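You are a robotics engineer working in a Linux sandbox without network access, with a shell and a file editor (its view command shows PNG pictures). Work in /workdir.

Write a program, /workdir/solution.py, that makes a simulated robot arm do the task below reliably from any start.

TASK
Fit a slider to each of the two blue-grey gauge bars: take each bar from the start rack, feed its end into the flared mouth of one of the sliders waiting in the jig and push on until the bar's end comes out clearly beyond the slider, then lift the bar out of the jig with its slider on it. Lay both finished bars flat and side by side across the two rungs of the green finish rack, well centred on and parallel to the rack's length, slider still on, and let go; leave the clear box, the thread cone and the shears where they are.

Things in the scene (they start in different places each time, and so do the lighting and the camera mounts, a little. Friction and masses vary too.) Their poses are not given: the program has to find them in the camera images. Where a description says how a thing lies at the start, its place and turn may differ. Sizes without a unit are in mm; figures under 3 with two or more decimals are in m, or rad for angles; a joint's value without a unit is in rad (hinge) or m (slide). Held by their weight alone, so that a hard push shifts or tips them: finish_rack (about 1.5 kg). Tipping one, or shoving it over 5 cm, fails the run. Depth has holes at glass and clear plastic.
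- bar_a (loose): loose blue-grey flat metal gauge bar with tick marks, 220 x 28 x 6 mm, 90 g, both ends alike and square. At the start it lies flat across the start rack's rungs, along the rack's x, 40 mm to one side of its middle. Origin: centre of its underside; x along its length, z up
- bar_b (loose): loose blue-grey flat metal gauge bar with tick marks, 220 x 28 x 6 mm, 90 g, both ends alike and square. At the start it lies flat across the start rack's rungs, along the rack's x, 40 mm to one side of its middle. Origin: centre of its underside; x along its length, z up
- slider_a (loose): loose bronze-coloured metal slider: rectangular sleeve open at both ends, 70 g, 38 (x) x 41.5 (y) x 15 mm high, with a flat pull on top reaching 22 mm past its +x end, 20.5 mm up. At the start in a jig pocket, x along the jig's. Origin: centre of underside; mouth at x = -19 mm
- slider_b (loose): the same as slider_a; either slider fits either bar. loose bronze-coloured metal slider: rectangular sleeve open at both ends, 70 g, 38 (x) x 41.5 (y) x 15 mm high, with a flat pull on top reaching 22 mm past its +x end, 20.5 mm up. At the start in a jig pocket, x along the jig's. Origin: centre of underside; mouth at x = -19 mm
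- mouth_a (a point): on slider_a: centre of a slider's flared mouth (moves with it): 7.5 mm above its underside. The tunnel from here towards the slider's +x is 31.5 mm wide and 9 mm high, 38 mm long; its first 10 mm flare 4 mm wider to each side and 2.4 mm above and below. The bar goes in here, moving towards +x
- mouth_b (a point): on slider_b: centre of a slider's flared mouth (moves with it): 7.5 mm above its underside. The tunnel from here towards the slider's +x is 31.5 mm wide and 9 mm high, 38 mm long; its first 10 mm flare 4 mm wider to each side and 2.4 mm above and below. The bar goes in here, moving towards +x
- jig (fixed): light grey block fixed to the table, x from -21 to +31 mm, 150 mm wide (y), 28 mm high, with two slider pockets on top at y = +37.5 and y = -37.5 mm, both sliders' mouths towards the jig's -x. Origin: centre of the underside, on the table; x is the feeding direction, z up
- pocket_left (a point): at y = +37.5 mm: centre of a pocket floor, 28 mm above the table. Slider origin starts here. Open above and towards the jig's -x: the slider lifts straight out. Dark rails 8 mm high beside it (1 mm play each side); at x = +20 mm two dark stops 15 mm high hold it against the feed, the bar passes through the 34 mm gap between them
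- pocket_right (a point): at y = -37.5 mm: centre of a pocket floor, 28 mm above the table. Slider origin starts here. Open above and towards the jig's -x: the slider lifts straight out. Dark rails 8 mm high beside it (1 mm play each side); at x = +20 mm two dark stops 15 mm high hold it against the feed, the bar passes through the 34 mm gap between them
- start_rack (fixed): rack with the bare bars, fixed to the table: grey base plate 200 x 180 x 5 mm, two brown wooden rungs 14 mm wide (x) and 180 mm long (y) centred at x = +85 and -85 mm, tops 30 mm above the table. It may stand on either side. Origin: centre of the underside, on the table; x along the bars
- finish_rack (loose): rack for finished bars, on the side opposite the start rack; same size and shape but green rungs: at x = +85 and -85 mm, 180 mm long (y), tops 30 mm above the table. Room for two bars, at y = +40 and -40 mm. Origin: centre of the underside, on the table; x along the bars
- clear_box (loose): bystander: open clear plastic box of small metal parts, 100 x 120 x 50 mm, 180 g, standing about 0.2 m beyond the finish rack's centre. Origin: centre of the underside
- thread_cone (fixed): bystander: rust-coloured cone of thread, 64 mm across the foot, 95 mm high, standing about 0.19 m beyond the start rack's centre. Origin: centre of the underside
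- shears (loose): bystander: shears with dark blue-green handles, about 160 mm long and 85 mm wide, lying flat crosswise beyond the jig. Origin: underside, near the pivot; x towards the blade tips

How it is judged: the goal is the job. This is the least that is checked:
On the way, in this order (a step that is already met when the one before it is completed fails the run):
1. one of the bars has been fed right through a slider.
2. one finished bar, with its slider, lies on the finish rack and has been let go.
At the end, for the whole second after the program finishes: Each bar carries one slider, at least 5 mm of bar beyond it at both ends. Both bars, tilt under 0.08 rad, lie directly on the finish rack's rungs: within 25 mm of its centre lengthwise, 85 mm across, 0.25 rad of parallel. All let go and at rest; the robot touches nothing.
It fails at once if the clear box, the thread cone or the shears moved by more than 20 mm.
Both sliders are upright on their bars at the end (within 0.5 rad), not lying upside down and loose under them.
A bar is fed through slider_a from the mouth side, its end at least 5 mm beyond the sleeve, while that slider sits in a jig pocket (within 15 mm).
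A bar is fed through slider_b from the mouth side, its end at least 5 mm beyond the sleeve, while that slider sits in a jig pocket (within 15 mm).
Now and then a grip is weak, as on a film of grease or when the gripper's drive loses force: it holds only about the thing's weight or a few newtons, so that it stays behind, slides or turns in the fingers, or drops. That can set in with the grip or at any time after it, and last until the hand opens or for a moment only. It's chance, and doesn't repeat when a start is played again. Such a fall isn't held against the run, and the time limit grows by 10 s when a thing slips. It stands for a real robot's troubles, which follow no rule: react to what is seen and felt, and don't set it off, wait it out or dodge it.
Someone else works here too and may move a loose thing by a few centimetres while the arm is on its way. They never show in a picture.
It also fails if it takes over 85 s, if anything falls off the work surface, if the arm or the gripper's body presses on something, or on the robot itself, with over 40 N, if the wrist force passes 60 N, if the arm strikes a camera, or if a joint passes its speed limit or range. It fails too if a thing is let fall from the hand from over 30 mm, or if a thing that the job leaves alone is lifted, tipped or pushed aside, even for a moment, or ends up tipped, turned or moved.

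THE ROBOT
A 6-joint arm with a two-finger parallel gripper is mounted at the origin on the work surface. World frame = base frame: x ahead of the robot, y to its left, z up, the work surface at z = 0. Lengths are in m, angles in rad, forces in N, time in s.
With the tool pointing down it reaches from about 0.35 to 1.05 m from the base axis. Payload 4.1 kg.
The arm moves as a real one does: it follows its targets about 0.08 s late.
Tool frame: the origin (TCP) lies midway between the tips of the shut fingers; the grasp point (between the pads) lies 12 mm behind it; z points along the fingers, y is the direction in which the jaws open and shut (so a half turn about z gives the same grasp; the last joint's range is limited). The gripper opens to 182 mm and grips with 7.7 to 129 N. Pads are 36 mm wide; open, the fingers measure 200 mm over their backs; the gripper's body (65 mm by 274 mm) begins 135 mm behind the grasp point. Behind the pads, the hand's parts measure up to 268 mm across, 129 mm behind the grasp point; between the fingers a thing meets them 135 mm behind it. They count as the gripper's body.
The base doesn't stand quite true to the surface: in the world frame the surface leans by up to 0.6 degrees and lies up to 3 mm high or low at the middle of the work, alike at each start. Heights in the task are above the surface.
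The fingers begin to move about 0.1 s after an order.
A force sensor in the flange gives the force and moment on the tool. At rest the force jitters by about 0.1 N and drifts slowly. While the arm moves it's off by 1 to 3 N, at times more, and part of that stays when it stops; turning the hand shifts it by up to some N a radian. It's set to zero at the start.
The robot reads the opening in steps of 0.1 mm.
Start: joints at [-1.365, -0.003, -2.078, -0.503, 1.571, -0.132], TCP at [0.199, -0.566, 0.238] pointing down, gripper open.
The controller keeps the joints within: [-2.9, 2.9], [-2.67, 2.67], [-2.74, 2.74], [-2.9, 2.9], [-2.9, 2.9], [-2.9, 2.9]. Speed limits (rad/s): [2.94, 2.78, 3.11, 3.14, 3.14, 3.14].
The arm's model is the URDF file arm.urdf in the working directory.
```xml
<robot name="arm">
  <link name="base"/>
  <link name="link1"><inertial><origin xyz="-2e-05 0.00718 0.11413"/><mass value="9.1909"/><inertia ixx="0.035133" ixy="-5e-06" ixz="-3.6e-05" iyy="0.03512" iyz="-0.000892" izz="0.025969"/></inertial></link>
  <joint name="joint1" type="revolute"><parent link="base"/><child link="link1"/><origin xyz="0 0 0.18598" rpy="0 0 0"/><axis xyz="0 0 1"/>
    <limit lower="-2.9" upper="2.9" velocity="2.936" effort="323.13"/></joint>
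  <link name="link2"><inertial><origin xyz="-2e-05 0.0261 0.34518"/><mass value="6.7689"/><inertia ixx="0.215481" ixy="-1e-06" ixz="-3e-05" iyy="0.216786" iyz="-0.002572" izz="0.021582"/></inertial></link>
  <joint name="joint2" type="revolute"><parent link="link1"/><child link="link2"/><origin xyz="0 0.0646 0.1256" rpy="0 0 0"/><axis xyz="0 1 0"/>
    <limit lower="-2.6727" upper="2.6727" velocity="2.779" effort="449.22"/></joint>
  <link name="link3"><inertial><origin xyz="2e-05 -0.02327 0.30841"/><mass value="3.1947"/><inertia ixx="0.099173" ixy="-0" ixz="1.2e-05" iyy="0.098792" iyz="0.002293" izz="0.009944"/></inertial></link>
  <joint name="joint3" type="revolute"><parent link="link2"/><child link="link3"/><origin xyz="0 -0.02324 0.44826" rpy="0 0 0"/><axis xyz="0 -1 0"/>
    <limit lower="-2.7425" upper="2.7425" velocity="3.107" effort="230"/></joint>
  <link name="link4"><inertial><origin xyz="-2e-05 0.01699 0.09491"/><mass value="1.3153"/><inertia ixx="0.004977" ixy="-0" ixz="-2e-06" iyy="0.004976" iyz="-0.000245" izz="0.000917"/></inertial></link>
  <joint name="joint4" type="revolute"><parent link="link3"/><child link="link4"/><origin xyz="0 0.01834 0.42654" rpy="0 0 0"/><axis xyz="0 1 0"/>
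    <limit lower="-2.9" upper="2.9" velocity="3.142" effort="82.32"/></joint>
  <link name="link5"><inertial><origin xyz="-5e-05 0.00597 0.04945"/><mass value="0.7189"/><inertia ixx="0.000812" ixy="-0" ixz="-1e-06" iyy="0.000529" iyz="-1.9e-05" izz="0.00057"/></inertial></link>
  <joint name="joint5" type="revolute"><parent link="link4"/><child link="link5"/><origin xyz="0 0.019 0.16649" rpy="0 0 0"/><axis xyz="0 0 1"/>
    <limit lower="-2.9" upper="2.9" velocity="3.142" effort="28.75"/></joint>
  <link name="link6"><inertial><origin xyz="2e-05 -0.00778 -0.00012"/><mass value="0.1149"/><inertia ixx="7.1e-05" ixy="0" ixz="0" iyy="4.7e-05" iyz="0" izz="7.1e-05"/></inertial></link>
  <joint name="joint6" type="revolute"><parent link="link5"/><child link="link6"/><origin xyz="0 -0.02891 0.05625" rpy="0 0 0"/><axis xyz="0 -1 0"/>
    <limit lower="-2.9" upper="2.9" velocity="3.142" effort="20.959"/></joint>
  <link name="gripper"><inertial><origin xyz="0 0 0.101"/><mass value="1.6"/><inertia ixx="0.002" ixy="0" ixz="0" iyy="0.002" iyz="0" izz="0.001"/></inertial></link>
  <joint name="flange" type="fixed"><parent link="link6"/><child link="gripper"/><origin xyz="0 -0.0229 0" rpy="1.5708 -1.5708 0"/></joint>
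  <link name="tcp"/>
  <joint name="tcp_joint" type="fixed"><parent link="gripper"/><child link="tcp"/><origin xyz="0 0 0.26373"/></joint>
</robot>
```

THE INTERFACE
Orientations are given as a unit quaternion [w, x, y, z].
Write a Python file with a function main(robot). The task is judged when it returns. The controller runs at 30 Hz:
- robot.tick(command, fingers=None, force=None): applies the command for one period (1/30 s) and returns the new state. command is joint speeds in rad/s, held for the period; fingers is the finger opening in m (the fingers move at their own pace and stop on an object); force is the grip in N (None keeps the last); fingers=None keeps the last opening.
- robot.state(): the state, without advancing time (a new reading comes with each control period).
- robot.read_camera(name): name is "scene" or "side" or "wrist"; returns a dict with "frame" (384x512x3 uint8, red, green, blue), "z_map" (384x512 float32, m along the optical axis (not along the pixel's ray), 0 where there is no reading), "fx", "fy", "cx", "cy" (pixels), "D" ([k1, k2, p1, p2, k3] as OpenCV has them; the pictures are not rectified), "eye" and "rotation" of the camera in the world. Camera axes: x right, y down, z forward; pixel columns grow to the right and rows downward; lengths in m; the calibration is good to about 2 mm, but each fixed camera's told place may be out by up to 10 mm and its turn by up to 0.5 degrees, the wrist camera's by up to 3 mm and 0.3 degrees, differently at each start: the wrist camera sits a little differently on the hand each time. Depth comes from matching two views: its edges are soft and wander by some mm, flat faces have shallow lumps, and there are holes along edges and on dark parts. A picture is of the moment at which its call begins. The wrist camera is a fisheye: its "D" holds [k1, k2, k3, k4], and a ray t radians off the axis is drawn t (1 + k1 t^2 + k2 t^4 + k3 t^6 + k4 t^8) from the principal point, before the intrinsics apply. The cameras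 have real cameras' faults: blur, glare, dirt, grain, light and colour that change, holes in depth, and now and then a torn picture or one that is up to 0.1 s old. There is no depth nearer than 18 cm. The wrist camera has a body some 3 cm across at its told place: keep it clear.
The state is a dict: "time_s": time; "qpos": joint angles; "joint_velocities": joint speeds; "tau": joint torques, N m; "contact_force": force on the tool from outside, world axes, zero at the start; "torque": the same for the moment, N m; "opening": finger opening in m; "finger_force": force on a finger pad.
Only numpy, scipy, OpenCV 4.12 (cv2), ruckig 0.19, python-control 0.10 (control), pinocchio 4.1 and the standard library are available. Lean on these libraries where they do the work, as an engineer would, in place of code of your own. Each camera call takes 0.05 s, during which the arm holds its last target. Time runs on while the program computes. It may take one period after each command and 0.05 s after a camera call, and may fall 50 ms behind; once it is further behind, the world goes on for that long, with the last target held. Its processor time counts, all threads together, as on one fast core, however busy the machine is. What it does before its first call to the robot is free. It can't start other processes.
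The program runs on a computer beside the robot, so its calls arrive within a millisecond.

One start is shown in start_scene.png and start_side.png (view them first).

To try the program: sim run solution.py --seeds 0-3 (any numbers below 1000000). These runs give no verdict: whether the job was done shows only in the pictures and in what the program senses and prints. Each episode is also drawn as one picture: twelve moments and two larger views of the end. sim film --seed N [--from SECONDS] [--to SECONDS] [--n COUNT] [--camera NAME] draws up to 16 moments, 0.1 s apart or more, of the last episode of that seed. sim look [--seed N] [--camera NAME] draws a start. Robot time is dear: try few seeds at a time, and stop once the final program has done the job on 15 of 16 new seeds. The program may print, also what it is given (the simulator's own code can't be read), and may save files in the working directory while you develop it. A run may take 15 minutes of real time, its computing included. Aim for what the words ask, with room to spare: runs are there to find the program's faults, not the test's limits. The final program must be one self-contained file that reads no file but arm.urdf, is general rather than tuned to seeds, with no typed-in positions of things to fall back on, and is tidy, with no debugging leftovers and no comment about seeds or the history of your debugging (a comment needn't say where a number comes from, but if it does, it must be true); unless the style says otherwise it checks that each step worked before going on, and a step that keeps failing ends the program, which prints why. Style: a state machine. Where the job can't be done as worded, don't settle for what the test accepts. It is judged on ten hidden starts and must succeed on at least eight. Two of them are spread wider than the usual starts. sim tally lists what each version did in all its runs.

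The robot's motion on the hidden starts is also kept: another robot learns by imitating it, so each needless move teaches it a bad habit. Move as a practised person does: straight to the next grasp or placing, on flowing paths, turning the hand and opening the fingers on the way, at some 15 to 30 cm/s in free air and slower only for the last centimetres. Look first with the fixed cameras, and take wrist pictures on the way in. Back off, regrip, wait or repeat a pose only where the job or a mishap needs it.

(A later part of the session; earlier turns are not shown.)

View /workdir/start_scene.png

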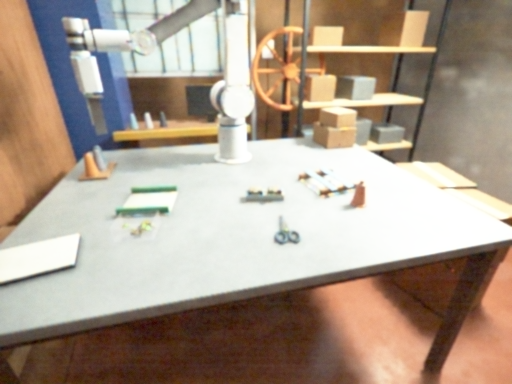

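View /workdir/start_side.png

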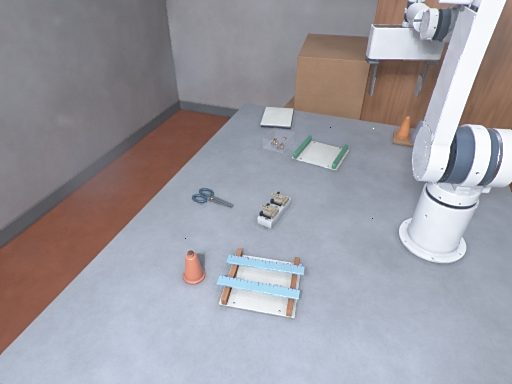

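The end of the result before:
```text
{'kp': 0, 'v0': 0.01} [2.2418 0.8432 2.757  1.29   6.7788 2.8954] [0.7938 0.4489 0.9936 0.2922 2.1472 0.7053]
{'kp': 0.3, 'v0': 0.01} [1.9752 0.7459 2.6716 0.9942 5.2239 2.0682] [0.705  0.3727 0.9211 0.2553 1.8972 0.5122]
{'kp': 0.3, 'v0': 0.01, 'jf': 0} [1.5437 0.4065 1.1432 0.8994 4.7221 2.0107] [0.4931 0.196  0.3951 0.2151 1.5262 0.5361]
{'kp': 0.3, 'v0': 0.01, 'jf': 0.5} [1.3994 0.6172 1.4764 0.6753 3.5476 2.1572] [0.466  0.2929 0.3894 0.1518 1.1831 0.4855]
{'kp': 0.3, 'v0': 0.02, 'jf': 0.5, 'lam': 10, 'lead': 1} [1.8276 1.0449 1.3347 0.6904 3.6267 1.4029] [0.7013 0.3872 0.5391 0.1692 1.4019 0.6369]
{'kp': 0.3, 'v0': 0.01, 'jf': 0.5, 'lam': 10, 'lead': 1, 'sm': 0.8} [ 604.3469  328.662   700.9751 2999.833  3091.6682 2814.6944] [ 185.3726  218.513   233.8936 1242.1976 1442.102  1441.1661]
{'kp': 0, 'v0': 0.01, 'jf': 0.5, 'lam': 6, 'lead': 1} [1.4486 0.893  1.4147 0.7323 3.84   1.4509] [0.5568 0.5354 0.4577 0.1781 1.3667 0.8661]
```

```bash
cd /workdir; cat > dev/v6.py <<'E'
from common import *
fs=sorted(glob.glob('data/c1_*.pkl'));rows=[]
for k,f in enumerate(fs):
    o=pickle.load(open(f,'rb'));row=[]
    for d in o['pics']:
        if 'mov' in d['tag']:continue
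        p,R=fk(d['state']['qpos']);P=cloud(d);T=(P-p)@R;ok=d['z_map']>0
        m=ok&(abs(P[...,2])<.012)&(abs(T[...,1])<.25)&(T[...,0]<.25)&(T[...,0]>-.02);Q=P[m]-[p[0]+R[0,0]*.12,p[1]+R[1,0]*.12,0]
        co=np.array([0,0,np.percentile(Q[:,2],35)])
        for t in(.004,.003,.002,.002):
            A=np.c_[Q[:,:2],np.ones(len(Q))];i=abs(Q[:,2]-A@co)<t;co=np.linalg.lstsq(A[i],Q[i,2],rcond=None)[0]
        b=ok&(abs(T[...,1])<.008)&(T[...,0]>.03)&(T[...,0]<.095);B=T[b];c2=np.polyfit(B[:,0]-.06,B[:,2],1)
        print(k,d['tag'].ljust(8),p[:2],'plane',co*1e3,'sd %.2f'%((Q[:,2]-A@co)[i].std()*1e3),'| bar',c2*1e3,'top z %.1f'%(np.median(P[b][:,2])*1e3),b.sum(),'sd %.2f'%(B[:,2].std()*1e3))
        if d['tag'] in('jig32','jigover'):
            j=o['jig'];c,s=np.cos(j[3]),np.sin(j[3]);U,V=np.meshgrid(np.arange(.06,-.05,-.0002),np.arange(.095,-.095,-.0002),indexing='ij')
            G=np.stack([j[1]+c*U-s*V,j[2]+s*U+c*V,U*0+co[2]+.043],-1);uv=proj(d,G).reshape(*U.shape,2).astype('f4')
            im=cv2.remap(d['frame'][...,::-1],uv[...,0],uv[...,1],cv2.INTER_CUBIC);im=np.uint8(np.clip(im*(130/np.median(im)),0,255))
            for x in range(25,950,50):cv2.line(im,(x,0),(x,8),(0,0,255))
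            for y in range(0,550,50):cv2.line(im,(0,y),(8,y),(0,0,255))
            row.append(im)
    rows.append(np.hstack(row))
cv2.imwrite('pics/o.png',np.vstack(rows))
E
python3 dev/v6.py
```

View /workdir/pics/o.png

```text
0 bar130   [0.4353 0.3471] plane [2.5502 4.2993 2.2727] sd 0.87 | bar [-1.9955 91.3857] top z 38.1 135 sd 0.77
0 bar60    [0.4366 0.3479] plane [2.6337 4.2449 2.254 ] sd 0.79 | bar [ 5.9544 22.7481] top z 38.2 399 sd 0.72
0 bar25    [0.4346 0.3478] plane [3.3468 3.9841 2.2303] sd 0.76 | bar [  1.7554 -13.8646] top z 38.2 516 sd 0.72
0 gripped  [0.4351 0.3481] plane [3.0703 4.2244 2.2062] sd 0.76 | bar [  2.6276 -13.6766] top z 39.2 516 sd 0.71
0 lifted   [0.4351 0.3482] plane [2.8888 3.9907 2.3   ] sd 0.82 | bar [ -1.0376 -13.7299] top z 105.6 512 sd 0.66
0 jig90    [0.4179 0.005 ] plane [-4.1112  2.6832  0.3267] sd 0.82 | bar [  0.6555 -13.7505] top z 104.7 516 sd 0.74
0 jig50    [0.4163 0.0042] plane [-4.0232  3.2315  0.2716] sd 0.78 | bar [  1.1684 -13.6678] top z 63.5 515 sd 0.72
0 jig32    [0.4171 0.004 ] plane [-3.7432  3.2205  0.2691] sd 0.76 | bar [ -3.7477 -13.7074] top z 45.7 515 sd 0.73
0 jigover  [0.5168 0.0617] plane [-3.1005  2.8752  0.8808] sd 0.82 | bar [  1.5012 -13.6749] top z 103.4 515 sd 0.72
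0 fin90    [ 0.4742 -0.1756] plane [-4.1496  4.8277 -0.321 ] sd 0.83 | bar [ -2.46   -13.7349] top z 104.1 516 sd 0.72
0 fin40    [ 0.4748 -0.1773] plane [-4.0398  4.9559 -0.346 ] sd 0.78 | bar [ -2.0673 -13.7055] top z 53.6 513 sd 0.70
1 bar130   [ 0.5544 -0.3379] plane [-4.3032  2.2045 -2.8973] sd 0.87 | bar [ 6.8184 97.716 ] top z 33.5 232 sd 0.85
1 bar60    [ 0.555  -0.3383] plane [-4.2372  2.3696 -2.5981] sd 0.80 | bar [ 6.456  25.6517] top z 33.7 409 sd 0.86
1 bar25    [ 0.5536 -0.3372] plane [-4.0104  2.4066 -2.4528] sd 0.76 | bar [  0.7722 -10.9671] top z 33.8 510 sd 0.71
1 gripped  [ 0.5544 -0.3379] plane [-3.774   2.3294 -2.4766] sd 0.75 | bar [ 6.8647 -8.8946] top z 34.2 490 sd 0.72
1 lifted   [ 0.555  -0.3383] plane [-3.7401  2.2783 -2.7442] sd 0.83 | bar [ 9.2207 -8.9586] top z 101.6 495 sd 0.68
1 jig90    [ 0.4841 -0.0491] plane [-2.2175  1.1876 -1.7642] sd 0.82 | bar [ 6.6504 -8.9286] top z 99.7 491 sd 0.71
1 jig50    [ 0.4846 -0.0492] plane [-2.1328  1.2684 -1.6045] sd 0.77 | bar [ 1.1046 -8.8708] top z 59.0 492 sd 0.73
1 jig32    [ 0.4831 -0.0479] plane [-2.1591  1.1797 -1.5168] sd 0.76 | bar [ 0.9187 -8.8968] top z 39.1 497 sd 0.76
1 jigover  [ 0.5991 -0.0366] plane [-2.1113  1.0146 -1.3657] sd 0.82 | bar [ 5.0864 -8.8595] top z 98.7 491 sd 0.71
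1 fin90    [0.5542 0.4484] plane [1.4954 1.014  1.0504] sd 0.82 | bar [-1.2937 -8.9002] top z 100.0 492 sd 0.74
1 fin40    [0.5541 0.4483] plane [1.0492 0.8305 1.2347] sd 0.77 | bar [ 4.9484 -8.9027] top z 47.4 493 sd 0.73
2 bar130   [0.4853 0.3343] plane [ 2.1992 -2.3607  3.1397] sd 0.86 | bar [-8.0501 90.665 ] top z 38.8 238 sd 1.19
2 bar60    [0.4868 0.3351] plane [ 2.296  -2.4447  2.6976] sd 0.79 | bar [ 5.4564 23.0624] top z 38.2 380 sd 1.03
2 bar25    [0.4849 0.3341] plane [ 2.0402 -2.465   2.4523] sd 0.76 | bar [ -4.1518 -14.5518] top z 38.1 514 sd 0.71
2 gripped  [0.4857 0.3345] plane [ 2.1188 -2.6369  2.474 ] sd 0.76 | bar [ -4.3592 -12.9497] top z 38.5 515 sd 0.71
2 lifted   [0.4854 0.3354] plane [ 2.302  -2.7482  2.9054] sd 0.83 | bar [ -1.5537 -13.0528] top z 105.3 513 sd 0.70
2 jig90    [ 0.3799 -0.1357] plane [-1.5212 -0.8817  0.1345] sd 0.82 | bar [ -3.1552 -13.0704] top z 104.2 513 sd 0.69
2 jig50    [ 0.3782 -0.1355] plane [-1.5433 -1.2736 -0.0933] sd 0.78 | bar [ -1.3879 -12.996 ] top z 62.5 514 sd 0.75
2 jig32    [ 0.3794 -0.1363] plane [-1.4763 -1.232  -0.2155] sd 0.76 | bar [ -5.1467 -13.0114] top z 45.5 516 sd 0.74
2 jigover  [ 0.4941 -0.1378] plane [-1.2674 -1.4658  0.4601] sd 0.82 | bar [ -4.5135 -12.8991] top z 102.8 515 sd 0.74
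2 fin90    [ 0.4413 -0.3653] plane [-3.1038  0.2218 -0.6052] sd 0.82 | bar [ -2.4148 -12.9698] top z 103.7 514 sd 0.69
2 fin40    [ 0.4417 -0.3658] plane [-3.3672  0.2186 -0.9126] sd 0.77 | bar [ -2.3923 -12.9455] top z 51.9 515 sd 0.69
```

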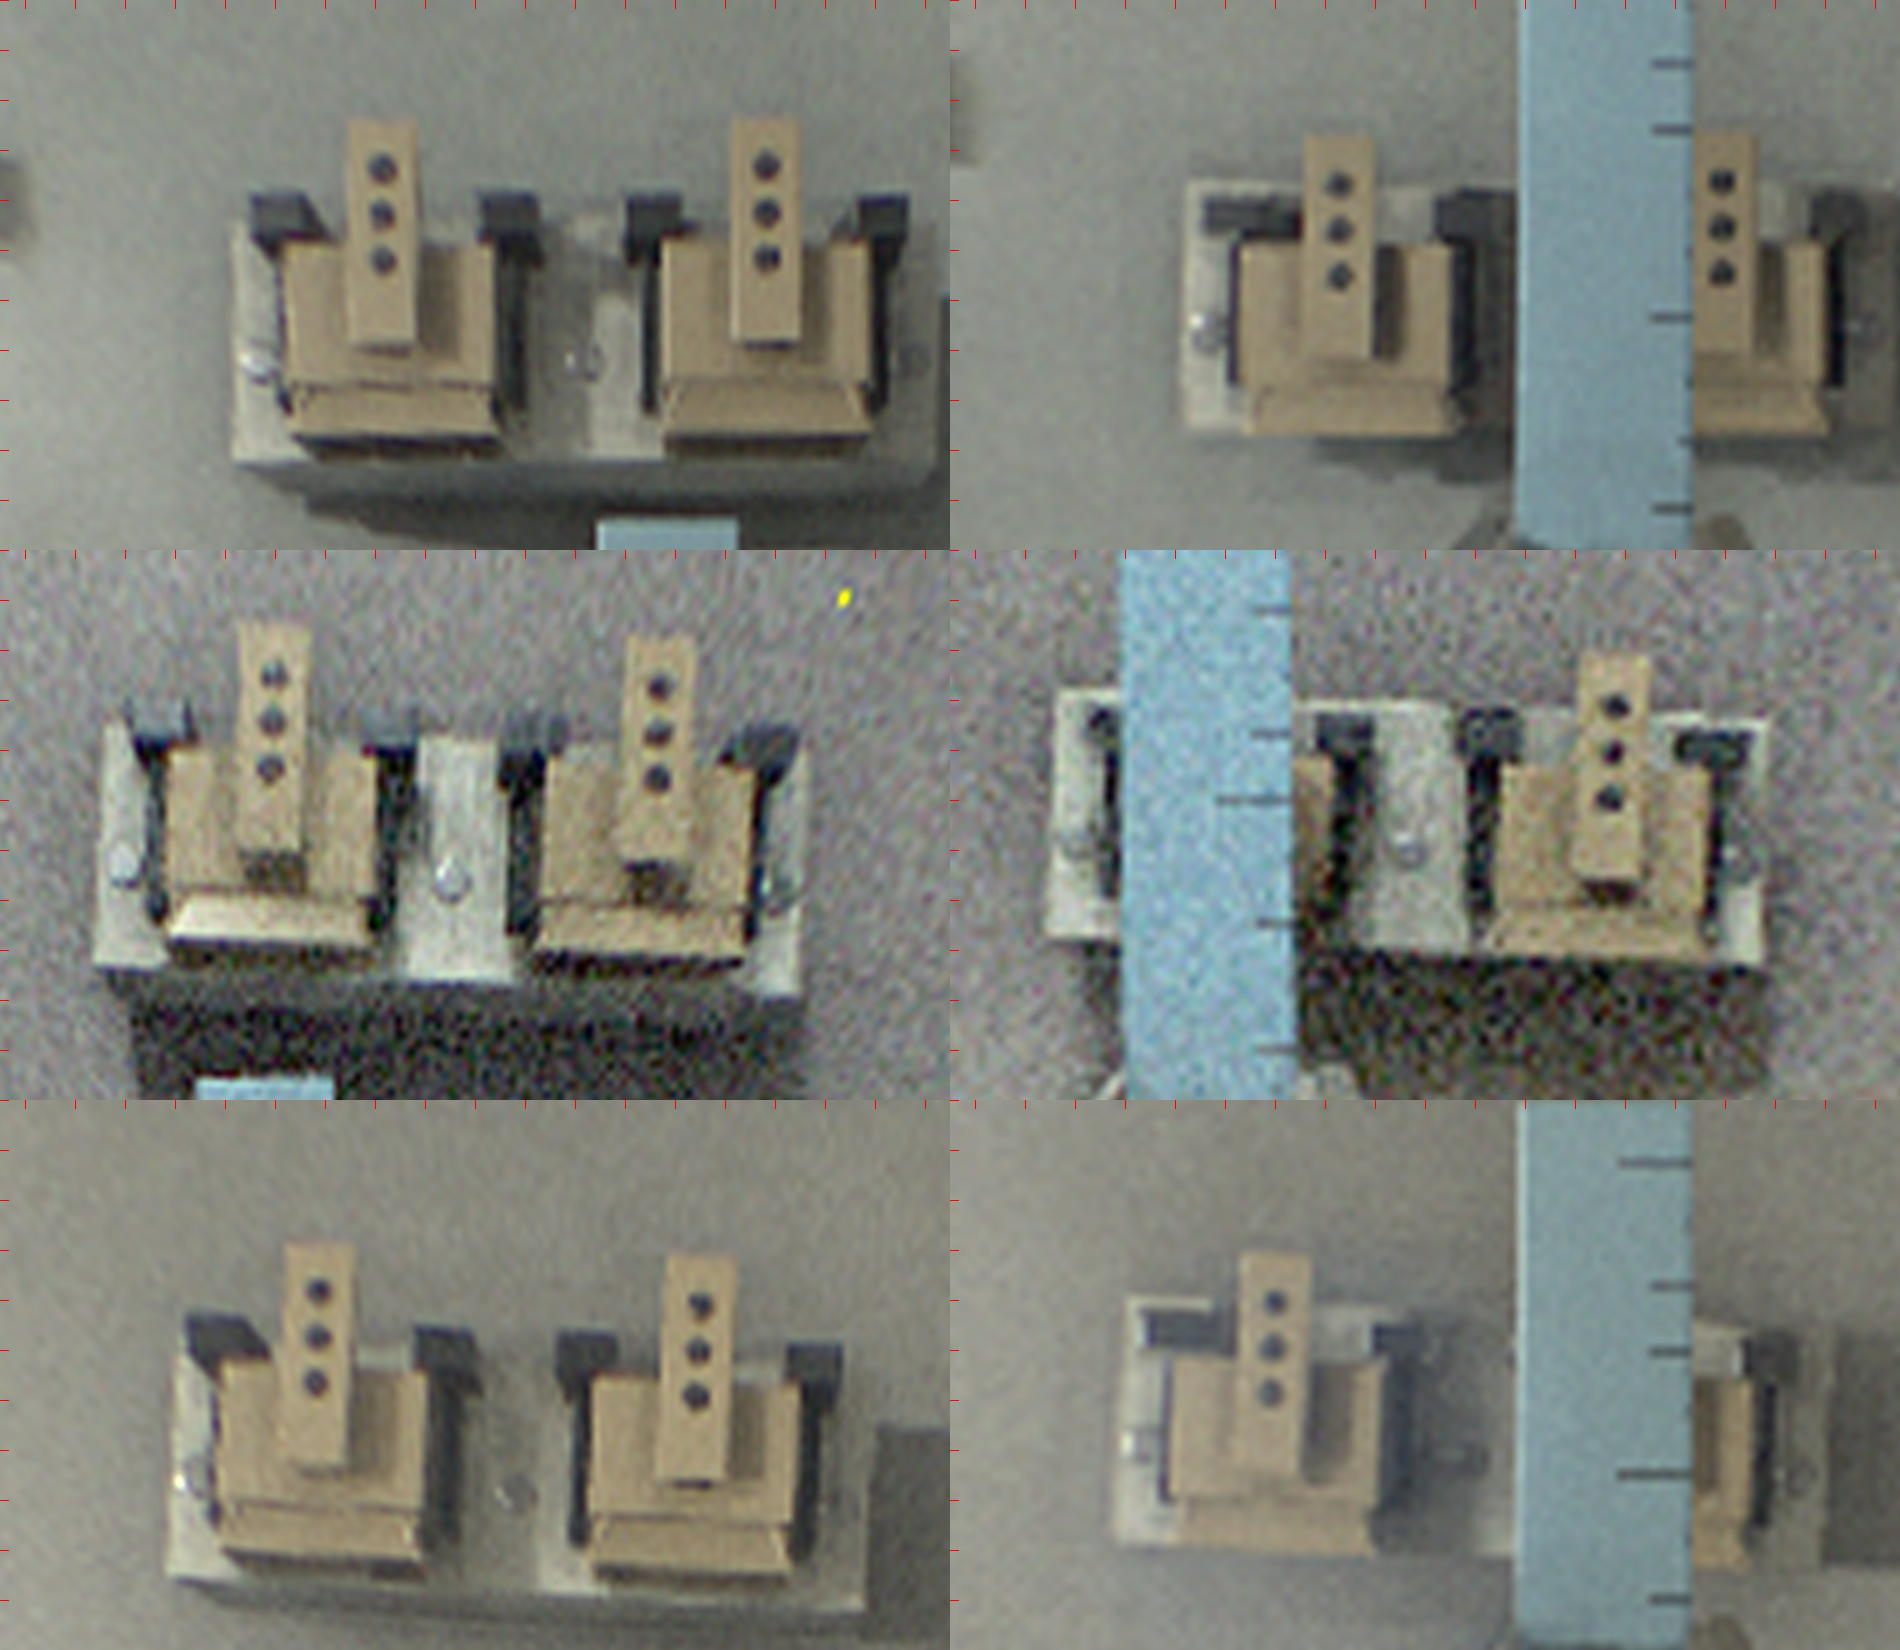

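```bash
cd /workdir; cat > dev/v7.py <<'E'
from common import *
import coarse
from cap1 import ik,Rdown
for f in sorted(glob.glob('data/c1_*.pkl')):
    L=pickle.load(open(f,'rb'))['log'];Q=np.array([q for x,q,s in L]);print(Q.min(0),Q.max(0))
def pts(o,x0,x1,y0,y1):
    U,V=np.meshgrid(np.arange(x0,x1+1e-6,.004),np.arange(y0,y1+1e-6,.004));c,s=np.cos(o[3]),np.sin(o[3]);return np.c_[(o[1]+c*U-s*V).ravel(),(o[2]+s*U+c*V).ravel()]
from scipy.spatial.distance import cdist
for f in sorted(glob.glob('data/c0_*.pkl')):
    b,fi,j,_=coarse.find(pickle.load(open(f,'rb'))['side'][0])
    rung=lambda o:np.vstack([pts(o,.078,.092,-.09,.09),pts(o,-.092,-.078,-.09,.09)])
    fing=pts(j,-.17,-.025,-.06,.06);lane=pts(j,-.265,.06,-.052,.052)
    r=[]
    for y in(-.0375,.0375):
      p=pts(j,-.149,-.149,y,y)[0];row=[np.hypot(*p)]
      for lean in(0,.15,.3):
        q=np.array([0,0,-2,-.5,1.57,0.])
        for _ in range(4):q=ik(q,np.r_[p,.0235],Rot.from_euler('ZY',[j[3],lean]).as_matrix()@np.diag([1.,-1,-1]))
        row.append(q[2])
      r.append(row)
    print('finger-rung %.3f %.3f lane-rung %.3f %.3f'%tuple(cdist(a,rung(o)).min() for a in(fing,lane) for o in(b,fi)),np.round(r,2).ravel())
E
python3 dev/v7.py
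```

```text
[-1.3645 -0.3884 -2.7072 -1.2749  1.5708 -0.7089] [ 0.5321  0.3588 -2.0799 -0.4856  1.5708  0.8429]
[-1.3644 -0.0143 -2.5408 -1.2114  1.5708 -0.8988] [ 0.5697  0.5372 -1.941  -0.5055  1.5708  0.6405]
[-1.3644 -0.3884 -2.7409 -1.2856  1.5708 -0.5864] [ 0.4696  0.4012 -2.08   -0.4856  1.5708  0.7204]
finger-rung 0.118 0.063 lane-rung 0.099 0.013 [ 0.43 -2.67 -2.56 -2.43  0.4  -2.74 -2.62 -2.49]
finger-rung 0.316 0.118 lane-rung 0.324 0.123 [ 0.36 -2.84 -2.71 -2.57  0.37 -2.81 -2.68 -2.55]
finger-rung 0.141 0.320 lane-rung 0.149 0.323 [ 0.52 -2.46 -2.33 -2.2   0.5  -2.51 -2.38 -2.24]
finger-rung 0.063 0.115 lane-rung 0.071 0.123 [ 0.39 -2.78 -2.65 -2.51  0.4  -2.74 -2.61 -2.48]
finger-rung 0.056 0.155 lane-rung 0.060 0.163 [ 0.4  -2.75 -2.62 -2.48  0.41 -2.73 -2.61 -2.47]
finger-rung 0.074 0.176 lane-rung 0.022 0.179 [ 0.5  -2.52 -2.4  -2.27  0.47 -2.57 -2.45 -2.31]
finger-rung 0.044 0.220 lane-rung 0.052 0.207 [ 0.48 -2.57 -2.45 -2.33  0.44 -2.64 -2.52 -2.39]
finger-rung 0.203 0.096 lane-rung 0.211 0.047 [ 0.56 -2.37 -2.25 -2.12  0.53 -2.44 -2.31 -2.17]
finger-rung 0.298 0.068 lane-rung 0.303 0.076 [ 0.41 -2.71 -2.59 -2.46  0.4  -2.75 -2.62 -2.49]
finger-rung 0.064 0.180 lane-rung 0.072 0.188 [ 0.48 -2.57 -2.45 -2.31  0.51 -2.49 -2.37 -2.24]
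finger-rung 0.245 0.082 lane-rung 0.212 0.060 [ 0.45 -2.62 -2.49 -2.35  0.46 -2.59 -2.47 -2.33]
finger-rung 0.147 0.000 lane-rung 0.122 0.000 [ 0.43 -2.68 -2.58 -2.47  0.39 -2.78 -2.67 -2.55]
```

```bash
cd /workdir; cat > solution.py <<'E'
"""Fit a slider to each of two gauge bars and lay both on the finish rack.

The fixed cameras give the layout, the wrist camera refines each target on the way in, and
a state machine (class Job) takes each bar through pick, feed, place and inspect.

Poses are pinocchio SE3s with z up. The hand's frame has its origin at the TCP, the jaws
along y and the wrist camera on the +x side; a bar is held along that x.
"""
from collections import Counter, deque
from dataclasses import dataclass

import cv2
import numpy as np
import pinocchio as pin
from ruckig import InputParameter, OutputParameter, Result, Ruckig, Synchronization

cv2.setNumThreads(1)

# The things (m). Heights are above the table.
BAR_LENGTH, BAR_WIDTH, BAR_THICKNESS = 0.220, 0.028, 0.006
SLEEVE_LENGTH, SLEEVE_WIDTH, SLEEVE_TOP = 0.038, 0.0415, 0.043
PULL_WIDTH, PULL_TIP, PULL_TOP = 0.013, 0.041, 0.0485
TUNNEL_HEIGHT, POCKET_Y, JIG_BACK = 0.0355, 0.0375, 0.021
RUNG_X, RUNG_WIDTH, RUNG_LENGTH, RUNG_TOP, SLOT_Y = 0.085, 0.014, 0.180, 0.030, 0.040
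RACKED_HEIGHT = RUNG_TOP + BAR_THICKNESS / 2

# The hand.
PAD_WIDTH, FINGER_THICKNESS = 0.036, 0.009
OPENING = 0.046          # leaves room for a neighbouring bar
GRIP_FORCE = 25.0        # N; a bar that jams slides in the pads before the wrist is overloaded
DEEP, SHALLOW = 0.014, 0.0045   # how far the pads' lowest corner reaches below a bar's centre

# The plan.
SLIDER_SEAT = 0.050      # slider's centre ahead of the bar's: between the rungs once laid down
SLIDER_LIMIT = RUNG_X - RUNG_WIDTH / 2 - SLEEVE_LENGTH / 2
STAND_OFF = 0.022        # from the bar's end to the mouth when the feed starts
CRUISE = 0.080           # a carried bar and its slider pass over the jig and the clear box
FAST, GENTLE, FEED, CREEP = 0.28, 0.15, 0.06, 0.015   # m/s
DT = 1 / 30


class Mishap(Exception):
    """A step went wrong; `then` names the state that puts it right (None: nothing does)."""

    def __init__(self, reason, then):
        super().__init__(reason)
        self.then = then


def frame(x=0.0, y=0.0, z=0.0, yaw=0.0, pitch=0.0):
    return pin.SE3(pin.rpy.rpyToMatrix(0.0, float(pitch), float(yaw)), np.array([x, y, z], float))


def coords(pose):
    """x, y, z, yaw, pitch of a pose."""
    _, pitch, yaw = pin.rpy.matrixToRpy(pose.rotation)
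    return np.r_[pose.translation, yaw, pitch]


def to_world(pose, points):
    return points @ pose.rotation.T + pose.translation


def to_local(pose, points):
    return (points - pose.translation) @ pose.rotation


def apart(a, b):
    """Horizontal distance between two poses."""
    return np.linalg.norm((a.translation - b.translation)[:2])


def wrap(angle, period=2 * np.pi):
    return (angle + period / 2) % period - period / 2


def grid(xs, ys, z=0.0):
    x, y = np.meshgrid(xs, ys, indexing="ij")
    return np.stack([x, y, np.full_like(x, z)], -1)


def ramp(value, low, high):
    return np.clip((value - low) / (high - low), 0, 1)


# ---------------------------------------------------------------------------- seeing

def fit_plane(points, start, bands):
    """Fit z = a x + b y + c to the points within ever narrower bands of the last fit."""
    design = np.c_[points[:, :2], np.ones(len(points))]
    plane = np.array(start, float)
    for band in bands:
        near = np.abs(points[:, 2] - design @ plane) < band
        if near.sum() >= 20:
            plane = np.linalg.lstsq(design[near], points[near, 2], rcond=None)[0]
    return plane


class Camera:
    """A camera's lens model and the ray through each of its pixels."""

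    def __init__(self, shot):
        self.matrix = np.array([[shot["fx"], 0, shot["cx"]], [0, shot["fy"], shot["cy"]], [0, 0, 1]])
        self.distortion = np.array(shot["D"], float)
        self.fisheye = len(self.distortion) == 4
        rows, columns = shot["z_map"].shape
        pixels = grid(np.arange(rows, dtype=float), np.arange(columns, dtype=float))[..., 1::-1]
        undistort = cv2.fisheye.undistortPoints if self.fisheye else cv2.undistortPoints
        rays = undistort(pixels.reshape(-1, 1, 2), self.matrix, self.distortion)
        self.rays = np.dstack([rays.reshape(rows, columns, 2), np.ones((rows, columns))]).astype("f4")

    def project(self, points):
        """Pixels of points given in the camera's frame."""
        rays = points[:, :2] / np.maximum(points[:, 2:], 1e-3)
        if self.fisheye:
            return cv2.fisheye.distortPoints(rays[None], self.matrix, self.distortion)[0]
        rays = np.c_[rays, np.ones(len(rays))]
        return cv2.projectPoints(rays, np.zeros(3), np.zeros(3), self.matrix, self.distortion)[0][:, 0]


class Picture:
    """One shot, with heights above the table and colours relative to the table's."""

    def __init__(self, camera, shot, centre, radius):
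        w, x, y, z = shot["rotation"]
        self.camera = camera
        self.pose = pin.SE3(pin.Quaternion(w, x, y, z).normalized().matrix(), np.array(shot["eye"], float))
        depth = shot["z_map"]
        self.points = cv2.transform(camera.rays * depth[..., None], self.pose.homogeneous[:3])
        x, y, z = cv2.split(self.points)
        self.valid = (depth > 0) & (cv2.magnitude(x - float(centre[0]), y - float(centre[1])) < radius)
        low = (self.valid & (np.abs(z) < 0.03))[::3, ::3]
        ground = self.points[::3, ::3][low]
        if len(ground) < 200:
            raise Mishap("the table cannot be made out", "again")
        self.table = fit_plane(ground, (0, 0, np.percentile(ground[:, 2], 35)), (0.008, 0.004, 0.003, 0.0025))
        self.height = cv2.transform(self.points, np.array([[-self.table[0], -self.table[1], 1, -self.table[2]]]))
        bare = low & (np.abs(self.height[::3, ::3]) < 0.003)
        white = np.maximum(np.median(shot["frame"][::3, ::3][bare], axis=0), 1)
        colour = cv2.transform(shot["frame"].astype("f4"), np.diag(1 / white))
        self.tint = colour[..., 2] - colour[..., 0]
        red, green, blue = cv2.split(cv2.GaussianBlur(colour, (0, 0), 0.9))
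        coolness = (blue - red) / (blue + red + 0.1)
        self.green = ramp((green - np.maximum(red, blue)) / (green + 0.1), 0.04, 0.14)
        self.blue = ramp(coolness, 0.03, 0.10) * (1 - self.green)
        self.bronze = ramp(-coolness, 0.07, 0.15)

    def level(self, x, y, height, yaw=0.0):
        """The level pose at this height above the table."""
        return frame(x, y, self.table @ (x, y, 1) + height, yaw)

    def sample(self, image, points):
        """An image's values where a 2-D array of world points is seen."""
        pixels = self.camera.project(to_local(self.pose, points.reshape(-1, 3)))
        pixels = pixels.reshape(*points.shape[:2], 2).astype("f4")
        return cv2.remap(image, pixels, None, cv2.INTER_LINEAR)

    def points_of(self, colour, lowest, highest):
        return self.points[self.valid & (colour > 0.5) & (self.height > lowest) & (self.height < highest)]


def match(top_view, xs, ys, shape, yaws):
    """Best (score, x, y, yaw) in a top view for a shape of weighted rectangles (x, y, length, width, weight)."""
    cell = xs[1] - xs[0]
    half = int(max(np.hypot(abs(x) + l / 2, abs(y) + w / 2) for x, y, l, w, _ in shape) / cell) + 1
    steps = np.arange(-half, half + 1) * cell
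    upright = np.zeros((len(steps), len(steps)), "f4")
    for x, y, length, width, weight in shape:
        cover = np.outer(ramp(length / 2 - abs(steps - x), -cell / 2, cell / 2),
                         ramp(width / 2 - abs(steps - y), -cell / 2, cell / 2))
        upright += weight * cover / cover.sum()
    best = (-np.inf, 0, 0, 0)
    for yaw in yaws:
        turned = cv2.warpAffine(upright, cv2.getRotationMatrix2D((half, half), np.degrees(yaw), 1), upright.shape)
        scores = cv2.filter2D(top_view, -1, turned, borderType=cv2.BORDER_CONSTANT)
        _, score, _, (column, row) = cv2.minMaxLoc(scores)
        best = max(best, (score, xs[row], ys[column], yaw))
    return best


def find_strip(points, width, yaws):
    """Hough search for the straight strip of this width that holds most points: (yaw, inlier mask)."""
    cell = 0.002
    flat = points[:, :2] - points[:, :2].mean(0)
    some = flat[::max(1, len(flat) // 800)]
    normals = np.c_[-np.sin(yaws), np.cos(yaws)]
    half = int(np.linalg.norm(flat, axis=1).max() / cell) + 2
    bins = np.rint(normals @ some.T / cell).astype(int) + half + np.arange(len(yaws))[:, None] * 2 * half
    votes = np.bincount(bins.ravel(), minlength=len(yaws) * 2 * half).reshape(len(yaws), -1).astype("f4")
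    kernel = np.r_[-np.ones(3), np.ones(int(width / cell) | 1), -np.ones(3)]
    _, _, _, (column, row) = cv2.minMaxLoc(cv2.filter2D(votes, -1, kernel[None], borderType=cv2.BORDER_CONSTANT))
    return yaws[row], np.abs(flat @ normals[row] - (column - half) * cell) < width / 2 + cell


def fit_outline(picture, image, pose, outline, reaches, turn=True):
    """Shift a pose in its own plane until its outline lies where the image falls off outwards.

    An outline's rows are short edge pieces: x, y, z and the outward normal's x and y.
    Returns the pose and which pieces were found.
    """
    step = 0.0005
    centres, normals = outline[:, :3], np.c_[outline[:, 3:], np.zeros(len(outline))]
    along = np.cross((0, 0, 1), normals)[:, None, None] * np.linspace(-0.004, 0.004, 5)[None, :, None, None]
    lever = np.cross(centres, normals)[:, 2] * turn
    design = np.c_[normals[:, :2], lever / 0.05]
    for reach in reaches:
        offsets = np.arange(-reach - 0.002, reach + 0.0021, step)
        probes = centres[:, None, None] + along + normals[:, None, None] * offsets[:, None]
        profiles = picture.sample(image, to_world(pose, probes.reshape(len(outline), -1, 3)))
        profiles = cv2.GaussianBlur(profiles.reshape(len(outline), 5, -1).mean(1), (7, 1), 1.5)
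        falls = profiles[:, :-6] - profiles[:, 6:]
        rows, peak = np.arange(len(outline)), falls[:, 1:-1].argmax(1) + 1
        before, top, after = (falls[rows, peak + k] for k in (-1, 0, 1))
        shift = offsets[peak + 3] + step * np.clip((after - before) / (2 * (2 * top - before - after) + 1e-9), -1, 1)
        strength = ramp(top, 0.03, 0.15)
        move = np.zeros(3)
        for scale in (reach, reach / 2, 0.001, 0.0007):
            weight = strength / (1 + ((shift - design @ move) / scale) ** 2)
            move = np.linalg.solve(design.T * weight @ design + 0.01 * np.eye(3), design.T * weight @ shift)
        pose = pose * frame(move[0], move[1], 0, move[2] / 0.05)
    return pose, (strength > 0.1) & (np.abs(shift - design @ move) < 0.0015)


BAR_OUTLINE = np.array(
    [(x, s * BAR_WIDTH / 2, BAR_THICKNESS / 2, 0, s) for s in (1, -1) for x in np.linspace(-0.1, 0.1, 17)]
    + [(s * BAR_LENGTH / 2, y, BAR_THICKNESS / 2, s, 0) for s in (1, -1) for y in (-0.008, 0, 0.008)])
SLIDER_OUTLINE = np.array(
    [(x, s * SLEEVE_WIDTH / 2, SLEEVE_TOP, 0, s) for s in (1, -1) for x in (-0.004, 0.004, 0.012)]
    + [(x, s * PULL_WIDTH / 2, PULL_TOP, 0, s) for s in (1, -1) for x in (0.027, 0.035)]
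    + [(SLEEVE_LENGTH / 2, y, SLEEVE_TOP, 1, 0) for y in (-0.014, 0.014)]
    + [(-SLEEVE_LENGTH / 2, y, SLEEVE_TOP + 0.002, -1, 0) for y in (-0.012, -0.004, 0.004, 0.012)]
    + [(PULL_TIP, 0, PULL_TOP, 1, 0)]) - (0, 0, TUNNEL_HEIGHT, 0, 0)


@dataclass
class Bar:
    pose: pin.SE3           # of its centre
    slider: float = None    # where along it a slider's centre is


def find_slider_on(picture, pose):
    """Where along a bar a sleeve hides it, or None."""
    xs = np.arange(-0.15, 0.15, 0.001)
    flanks = to_world(pose, grid(xs, [-0.012, -0.010, 0.010, 0.012], 0.006))
    cover = picture.sample(picture.bronze, flanks).mean(1)
    cover = np.convolve(cover, np.ones(39) / 39, "same") * (np.abs(xs) < (BAR_LENGTH + SLEEVE_LENGTH) / 2)
    return xs[cover > cover.max() - 0.03].mean() if cover.max() > 0.55 else None


def find_bars(picture, heading):
    """The bars in a wrist picture, each with its x within a quarter turn of the heading."""
    points = picture.points_of(picture.blue, 0.003, 0.25)
    bars = []
    for _ in range(3):
        if len(points) < 120 or len(bars) == 2:
            break
        yaw, inside = find_strip(points, BAR_WIDTH, heading + np.arange(-np.pi / 2, np.pi / 2, 0.03))
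        strip, points = points[inside], points[~inside]
        if len(strip) < 120:
            break
        pose = frame(*np.median(strip, axis=0), yaw)
        local = to_local(pose, strip)
        core = local[np.abs(local[:, 1]) < BAR_WIDTH / 3]
        slope, _, rise = fit_plane(core, (0, 0, 0), (0.05, 0.01, 0.004, 0.002))
        pose = pose * frame(z=rise, pitch=-np.arctan(slope)) * frame(z=-BAR_THICKNESS / 2)
        local = to_local(pose, strip)
        rear, front = np.percentile(local[np.abs(local[:, 2]) < 0.012, 0], (0.5, 99.5), method="nearest")
        # The hand's body may hide the rear end, and a slider the front end.
        fits = [fit_outline(picture, picture.tint, pose * frame(x), BAR_OUTLINE, (0.007, 0.003))
                for x in {round(front - BAR_LENGTH / 2, 2): front - BAR_LENGTH / 2}.values()]
        pose, found = fits[0]
        if found.sum() >= 9:
            bars.append(Bar(pose, find_slider_on(picture, pose)))
    return bars


def find_finish_rack(picture, guess):
    """The finish rack's pose at the height of a bar laid on it, from its far rung; or None."""
    points = picture.points_of(picture.green, 0.015, 0.04)
    local = to_local(guess, points)
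    points = points[(np.abs(local[:, 0] - RUNG_X) < 0.08) & (np.abs(local[:, 1]) < 0.17)]
    if len(points) < 80:
        return None
    yaw, inside = find_strip(points, RUNG_WIDTH, coords(guess)[3] + np.pi / 2 + np.arange(-0.6, 0.6, 0.02))
    dx, dy, x, y = cv2.fitLine(points[inside, :2], cv2.DIST_L2, 0, 0.01, 0.01).ravel()
    rung = frame(x, y, 0, yaw - np.pi / 2 + wrap(np.arctan2(dy, dx) - yaw, np.pi))
    right, left = np.percentile(to_local(rung, points[inside])[:, 1], (0.5, 99.5))
    if abs(left - right - RUNG_LENGTH) > 0.02:
        return None
    x, y, _, yaw, _ = coords(rung * frame(-RUNG_X, (left + right) / 2))
    return picture.level(x, y, RACKED_HEIGHT, yaw)


def find_sliders(picture, guess, pockets, turn):
    """The jig's pose at tunnel height, from the sliders in the given pockets; or None."""
    x, y, _, yaw, _ = coords(guess)
    top = picture.level(x, y, SLEEVE_TOP, yaw)
    xs, ys = np.arange(-0.06, 0.08, 0.002), np.arange(min(pockets) - 0.056, max(pockets) + 0.056, 0.002)
    shape = [(x, y, length, width, weight / len(pockets)) for y in pockets for x, length, width, weight in
             ((0, SLEEVE_LENGTH, SLEEVE_WIDTH, 1.2), (0.03, 0.022, PULL_WIDTH, 0.3), (0.01, 0.076, 0.06, -1.2))]
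    ys = np.arange(min(ys[0], -0.04), max(ys[-1], 0.04), 0.002)
    view = picture.sample(picture.bronze, to_world(top, grid(xs, ys)))
    view *= np.abs(ys[:, None] - pockets).min(1) < 0.056
    score, dx, dy, dyaw = match(view, xs, ys, shape, np.arange(-0.2, 0.21, 0.05) if turn else [0])
    if score < 0.35:
        return None
    x, y, _, yaw, _ = coords(top * frame(dx, dy, 0, dyaw))
    outline = np.vstack([SLIDER_OUTLINE + (0, y, 0, 0, 0) for y in pockets])
    jig, found = fit_outline(picture, -picture.tint, picture.level(x, y, TUNNEL_HEIGHT, yaw), outline,
                             (0.004, 0.0025), turn)
    return jig if found.mean() > 0.5 else None


def find_layout(picture, known):
    """Add to `known` the rough poses of the start rack, finish rack and jig seen by a fixed camera."""
    xs, ys = np.arange(0.2, 1.0, 0.005), np.arange(-0.7, 0.7, 0.005)
    cells = grid(xs, ys)
    cells[..., 2] = cells[..., :2] @ picture.table[:2] + picture.table[2] + RACKED_HEIGHT
    raised = ramp(picture.height, 0.010, 0.025) * (picture.height < 0.065) * picture.valid
    blue, green, raised = cv2.split(picture.sample(cv2.merge([picture.blue, picture.green, raised]), cells))
    raised *= (1 - blue) * (1 - green)
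    shapes = {
        "start": (blue, 0.25, [(0, y, BAR_LENGTH, BAR_WIDTH, 0.5) for y in (SLOT_Y, -SLOT_Y)] + [(0, 0, 0.25, 0.13, -0.5)]),
        "finish": (green, 0.4, [(x, 0, RUNG_WIDTH, RUNG_LENGTH, 0.5) for x in (RUNG_X, -RUNG_X)] + [(0, 0, 0.22, 0.22, -0.5)]),
        "jig": (raised, 0.5, [(0.005, 0, 0.052, 0.15, 1.6), (0.005, 0, 0.09, 0.19, -1.35)])}
    for name, (view, least, shape) in shapes.items():
        if name not in known:
            yaw = match(view, xs, ys, shape, np.arange(-1.2, 1.21, 0.12))[3]
            score, x, y, yaw = match(view, xs, ys, shape, yaw + np.arange(-0.09, 0.1, 0.03))
            if score < least:
                return
            known[name] = frame(x, y, TUNNEL_HEIGHT if name == "jig" else RACKED_HEIGHT, yaw)
        raised *= (np.abs(to_local(known[name], cells)[..., :2]) > (0.12, 0.10)).any(-1)
E
cat > dev/t1.py <<'E'
import sys;sys.path.insert(0,'/workdir')
from common import pickle,glob,np,fk
import solution as S,time,pinocchio as pin
cams={}
for f in sorted(glob.glob('data/c0_*.pkl')):
    o=pickle.load(open(f,'rb'))
    for c in('side','scene'):
        t=time.time();d=o[c][0];cam=S.Camera(d);t1=time.time();k={};S.find_layout(S.Picture(cam,d,(.6,0),.7),k)
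        print(c.ljust(5),[(n,S.coords(p)[[0,1,3]].round(3).tolist()) for n,p in k.items()],round(t1-t,2),round(time.time()-t1,2))
for f in sorted(glob.glob('data/c1_*.pkl')):
    o=pickle.load(open(f,'rb'));cam=S.Camera(o['pics'][0])
    for d in o['pics']:
        p,R=fk(d['state']['qpos']);H=pin.SE3(R@np.diag([1.,-1,-1]),p);t=time.time();pic=S.Picture(cam,d,(H*S.frame(.06)).translation,.26);t1=time.time()
        bars=S.find_bars(pic,S.coords(H)[3]);t2=time.time()
        print(d['tag'].ljust(10),'%.0f %.0f ms'%((t1-t)*1e3,(t2-t1)*1e3),[((S.coords(H.actInv(b.pose) if d['state']['opening']<.03 else b.pose)*1e3).round(1).tolist(),b.slider) for b in bars][:1],len(bars),end=' ')
        if 'jig' in d['tag']:
            j=o['jig'];t=time.time();J=S.find_sliders(pic,S.frame(j[1],j[2],.035,j[3]),[.0375,-.0375],True);print('JIG',None if J is None else (S.coords(J)*1e3).round(1),'%.0f ms'%((time.time()-t)*1e3),end='')
        if 'fin' in d['tag']:
            j=o['fin'];J=S.find_finish_rack(pic,S.frame(j[1],j[2],.035,j[3]));print('FIN',None if J is None else (S.coords(J)*1e3).round(1),end='')
        print()
E
OMP_NUM_THREADS=1 OPENBLAS_NUM_THREADS=1 python3 dev/t1.py
```

```text
side  [('start', [0.45, 0.385, -0.3]), ('finish', [0.47, -0.125, 0.15]), ('jig', [0.54, 0.115, 0.51])] 0.03 0.26
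scene [] 0.02 0.11
side  [('start', [0.475, -0.38, -0.0]), ('finish', [0.425, 0.365, -0.21]), ('jig', [0.5, 0.095, -0.0])] 0.02 0.25
scene [('start', [0.47, -0.385, -0.0]), ('finish', [0.455, 0.345, -0.15]), ('jig', [0.52, 0.07, 0.09])] 0.02 0.26
side  [('start', [0.57, -0.375, 0.24]), ('finish', [0.555, 0.41, -0.06]), ('jig', [0.645, -0.065, 0.09])] 0.02 0.26
scene [('start', [0.565, -0.385, 0.27]), ('finish', [0.6, 0.375, -0.06]), ('jig', [0.68, -0.075, -0.0])] 0.02 0.25
side  [('start', [0.505, 0.275, -0.09]), ('finish', [0.435, -0.2, -0.09]), ('jig', [0.53, 0.06, -0.09])] 0.02 0.26
scene [] 0.02 0.11
side  [('start', [0.47, -0.18, 0.15]), ('finish', [0.585, 0.37, 0.27]), ('jig', [0.545, 0.035, -0.0])] 0.02 0.26
scene [('start', [0.455, -0.185, 0.15]), ('finish', [0.61, 0.335, 0.27]), ('jig', [0.555, 0.02, -0.27])] 0.02 0.26
side  [('start', [0.47, -0.23, -0.15]), ('finish', [0.495, 0.31, 0.21]), ('jig', [0.625, 0.0, 0.27])] 0.02 0.26
scene [('start', [0.455, -0.23, -0.15]), ('finish', [0.52, 0.29, 0.27]), ('jig', [0.64, -0.01, 0.21])] 0.02 0.26
side  [] 0.02 0.12
scene [('start', [0.585, -0.335, -0.15]), ('finish', [0.58, 0.24, -0.24]), ('jig', [0.61, -0.13, 0.21])] 0.02 0.26
side  [('start', [0.545, 0.29, -0.24]), ('finish', [0.49, -0.325, -0.18]), ('jig', [0.675, -0.075, 0.15])] 0.02 0.26
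scene [('start', [0.54, 0.295, -0.21]), ('finish', [0.51, -0.34, -0.21]), ('jig', [0.685, -0.085, 0.15])] 0.02 0.24
side  [('start', [0.5, 0.37, -0.24]), ('finish', [0.455, -0.33, -0.24]), ('jig', [0.54, -0.095, -0.0])] 0.02 0.25
scene [('start', [0.475, 0.38, -0.24]), ('finish', [0.465, -0.34, -0.27]), ('jig', [0.545, -0.105, -0.0])] 0.02 0.25
side  [('start', [0.55, 0.335, -0.24]), ('finish', [0.445, -0.22, 0.21]), ('jig', [0.615, 0.1, -0.21])] 0.02 0.26
scene [('start', [0.55, 0.335, -0.27]), ('finish', [0.485, -0.25, 0.21]), ('jig', [0.635, 0.08, -0.0])] 0.02 0.27
side  [('start', [0.43, 0.355, 0.18]), ('finish', [0.54, -0.28, -0.06]), ('jig', [0.6, -0.075, -0.27])] 0.02 0.25
scene [] 0.02 0.11
side  [('start', [0.48, 0.205, -0.24]), ('finish', [0.45, -0.27, -0.21]), ('jig', [0.525, -0.09, 0.27])] 0.02 0.25
scene [('start', [0.46, 0.2, -0.24]), ('finish', [0.46, -0.305, -0.24]), ('jig', [0.525, -0.105, 0.51])] 0.02 0.25
bar130     7 7 ms [([442.2, 340.9, 35.0, -309.5, -1.2], None)] 2 
bar60      5 6 ms [([442.4, 340.6, 35.1, -308.1, -2.2], None)] 2 
bar25      6 7 ms [([442.0, 340.8, 35.1, -308.4, -0.9], None)] 2 
gripped    5 6 ms [([9.7, -0.3, 10.7, -1.5, -0.8], None)] 2 
lifted     5 6 ms [([9.7, -0.2, 10.6, -2.3, -2.3], None)] 2 
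jig90_mov  5 6 ms [([9.7, -0.1, 10.5, -2.1, -2.7], None)] 2 JIG [548.   98.9  36.8 536.2  -0. ] 12 ms
jig90_mov  4 6 ms [([9.7, -0.1, 10.6, -2.0, -2.1], None)] 2 JIG [546.6  97.4  36.  541.8  -0. ] 12 ms
jig90_mov  5 4 ms [([9.7, 0.1, 10.7, -6.5, -1.4], None)] 1 JIG None 10 ms
jig90_mov  5 4 ms [([9.9, 0.1, 10.6, -6.8, -2.7], None)] 1 JIG [543.4  98.4  35.9 534.4  -0. ] 11 ms
jig90      5 4 ms [([10.3, 0.0, 10.7, -5.0, -0.9], None)] 1 JIG [543.4  98.6  35.8 533.9  -0. ] 12 ms
jig50      5 4 ms [([9.6, 0.0, 10.6, -6.1, -2.2], None)] 1 JIG [543.6  98.6  35.8 534.1  -0. ] 12 ms
jig32      5 4 ms [([9.7, -0.0, 10.6, -4.9, -2.4], None)] 1 JIG [543.7  98.6  35.8 533.4  -0. ] 13 ms
jigover    5 4 ms [([9.9, -0.1, 10.7, -4.5, -0.6], None)] 1 JIG [544.4  97.5  36.5 529.2  -0. ] 12 ms
fin90_mov  4 4 ms [([9.9, 0.1, 10.6, -5.4, -2.2], None)] 1 FIN None
fin90_mov  4 4 ms [([9.8, 0.1, 10.6, -6.0, -1.6], None)] 1 FIN None
fin90_mov  5 4 ms [([9.7, -0.1, 10.7, -3.1, -1.3], None)] 1 FIN [ 478.  -168.2   33.   145.5   -0. ]
fin90      4 5 ms [([9.8, -0.2, 10.6, -2.6, -1.6], None)] 1 FIN [ 477.8 -168.    33.2  149.9   -0. ]
fin40      4 3 ms [([9.8, -0.2, 10.7, -2.9, -0.4], None)] 1 FIN [ 477.8 -168.1   33.2  146.7   -0. ]
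bar130     5 7 ms [([576.9, -413.9, 30.4, 293.6, 3.8], None)] 2 
bar60      5 7 ms [([564.0, -334.2, 30.9, 256.3, 2.8], None)] 2 
bar25      5 7 ms [([564.2, -334.3, 31.0, 256.4, 2.2], None)] 2 
gripped    4 7 ms [([10.4, 2.8, 6.0, 9.2, 3.7], None)] 2 
lifted     5 7 ms [([10.4, 2.9, 6.1, 8.7, 3.1], None)] 2 
jig90_mov  4 7 ms [([10.6, 3.0, 5.9, 8.9, 2.1], None)] 2 JIG [647.9 -61.1  32.2  69.4  -0. ] 11 ms
jig90_mov  5 4 ms [([10.4, 2.9, 6.0, 9.9, 2.9], None)] 1 JIG [649.4 -63.7  33.3  79.2  -0. ] 12 ms
jig90_mov  5 4 ms [([10.4, 3.0, 6.0, 8.2, 3.5], None)] 1 JIG None 10 ms
jig90      5 4 ms [([10.3, 2.9, 6.0, 8.2, 2.8], None)] 1 JIG [651.1 -64.9  33.6  79.3  -0. ] 12 ms
jig50      5 4 ms [([10.3, 2.9, 6.0, 7.7, 2.8], None)] 1 JIG [651.4 -64.7  33.7  75.4  -0. ] 12 ms
jig32      5 4 ms [([10.4, 2.8, 6.1, 8.1, 3.5], None)] 1 JIG [651.6 -64.9  33.8  71.3  -0. ] 12 ms
jigover    5 6 ms [([10.4, 2.8, 5.9, 9.2, 1.1], None)] 2 JIG None 10 ms
fin90_mov  5 4 ms [([10.4, 2.8, 6.0, 10.2, 3.3], None)] 1 FIN None
fin90_mov  5 4 ms [([10.4, 2.7, 6.0, 10.7, 3.0], None)] 1 FIN None
fin90_mov  5 4 ms [([10.3, 2.7, 6.1, 10.8, 3.4], None)] 1 FIN [556.3 400.5  35.8 -52.2   0. ]
fin90_mov  4 4 ms [([10.5, 2.7, 6.1, 10.0, 2.8], None)] 1 FIN [557.9 407.1  33.5 -48.1   0. ]
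fin90_mov  4 4 ms [([10.5, 2.8, 6.0, 11.4, 3.0], None)] 1 FIN [558.9 404.7  34.8 -34.7   0. ]
fin90      4 4 ms [([10.5, 2.6, 6.0, 12.0, 2.1], None)] 1 FIN [559.2 405.4  35.9 -45.2   0. ]
fin40      4 4 ms [([10.3, 2.6, 6.0, 9.7, 3.3], None)] 1 FIN [559.  406.7  36.9 -44.9   0. ]
bar130     5 7 ms [([474.4, 331.0, 35.5, -248.4, -4.1], None)] 2 
bar60      5 5 ms [([474.6, 331.4, 35.2, -249.3, -2.0], None)] 2 
bar25      5 6 ms [([474.6, 331.6, 34.9, -247.3, -4.2], None)] 2 
gripped    5 6 ms [([-9.5, -0.1, 9.9, -4.1, -1.9], None)] 2 
lifted     4 6 ms [([-9.5, -0.1, 9.8, -4.5, -2.5], None)] 2 
jig90_mov  4 6 ms [([-9.4, -0.1, 9.9, -2.9, -2.1], None)] 2 JIG None 10 ms
jig90_mov  5 6 ms [([-9.5, 0.0, 9.9, -5.3, -2.9], None)] 2 JIG [ 533.3 -106.9   36.4  -53.6    0. ] 11 ms
jig90_mov  5 4 ms [([-9.5, -0.0, 9.9, -4.7, -1.8], None)] 1 JIG [ 532.3 -105.4   37.2  -44.4    0. ] 12 ms
jig90_mov  5 4 ms [([-9.4, 0.1, 10.0, -6.2, -0.0], None)] 1 JIG [ 531.1 -107.1   36.3  -54.7    0. ] 12 ms
jig90_mov  5 4 ms [([-9.8, -0.0, 9.8, -4.8, -2.3], None)] 1 JIG None 10 ms
jig90      5 4 ms [([-9.6, 0.0, 9.8, -5.5, -3.2], None)] 1 JIG None 11 ms
jig50      5 4 ms [([-9.6, 0.0, 9.8, -5.6, -3.8], None)] 1 JIG [ 530.7 -106.1   35.3  -57.     0. ] 12 ms
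jig32      4 3 ms [([-9.5, -0.0, 9.9, -5.1, -1.7], None)] 1 JIG [ 530.7 -106.    35.2  -54.4    0. ] 12 ms
jigover    5 6 ms [([-9.4, -0.0, 9.9, -5.7, -0.6], None)] 1 JIG None 10 ms
fin90_mov  5 6 ms [([-9.5, 0.0, 9.8, -4.3, -2.2], None)] 1 FIN None
fin90_mov  5 4 ms [([-9.5, 0.0, 9.8, -4.6, -3.5], None)] 1 FIN None
fin90_mov  4 3 ms [([-9.5, -0.1, 9.8, -4.1, -2.2], None)] 1 FIN [ 441.6 -352.8   32.9 -262.3    0. ]
fin90      4 3 ms [([-9.5, -0.1, 9.8, -4.3, -2.4], None)] 1 FIN [ 441.4 -352.9   32.8 -257.5    0. ]
fin40      4 3 ms [([-9.5, -0.1, 9.8, -4.2, -2.0], None)] 1 FIN [ 441.8 -351.6   32.5 -261.9    0. ]
```

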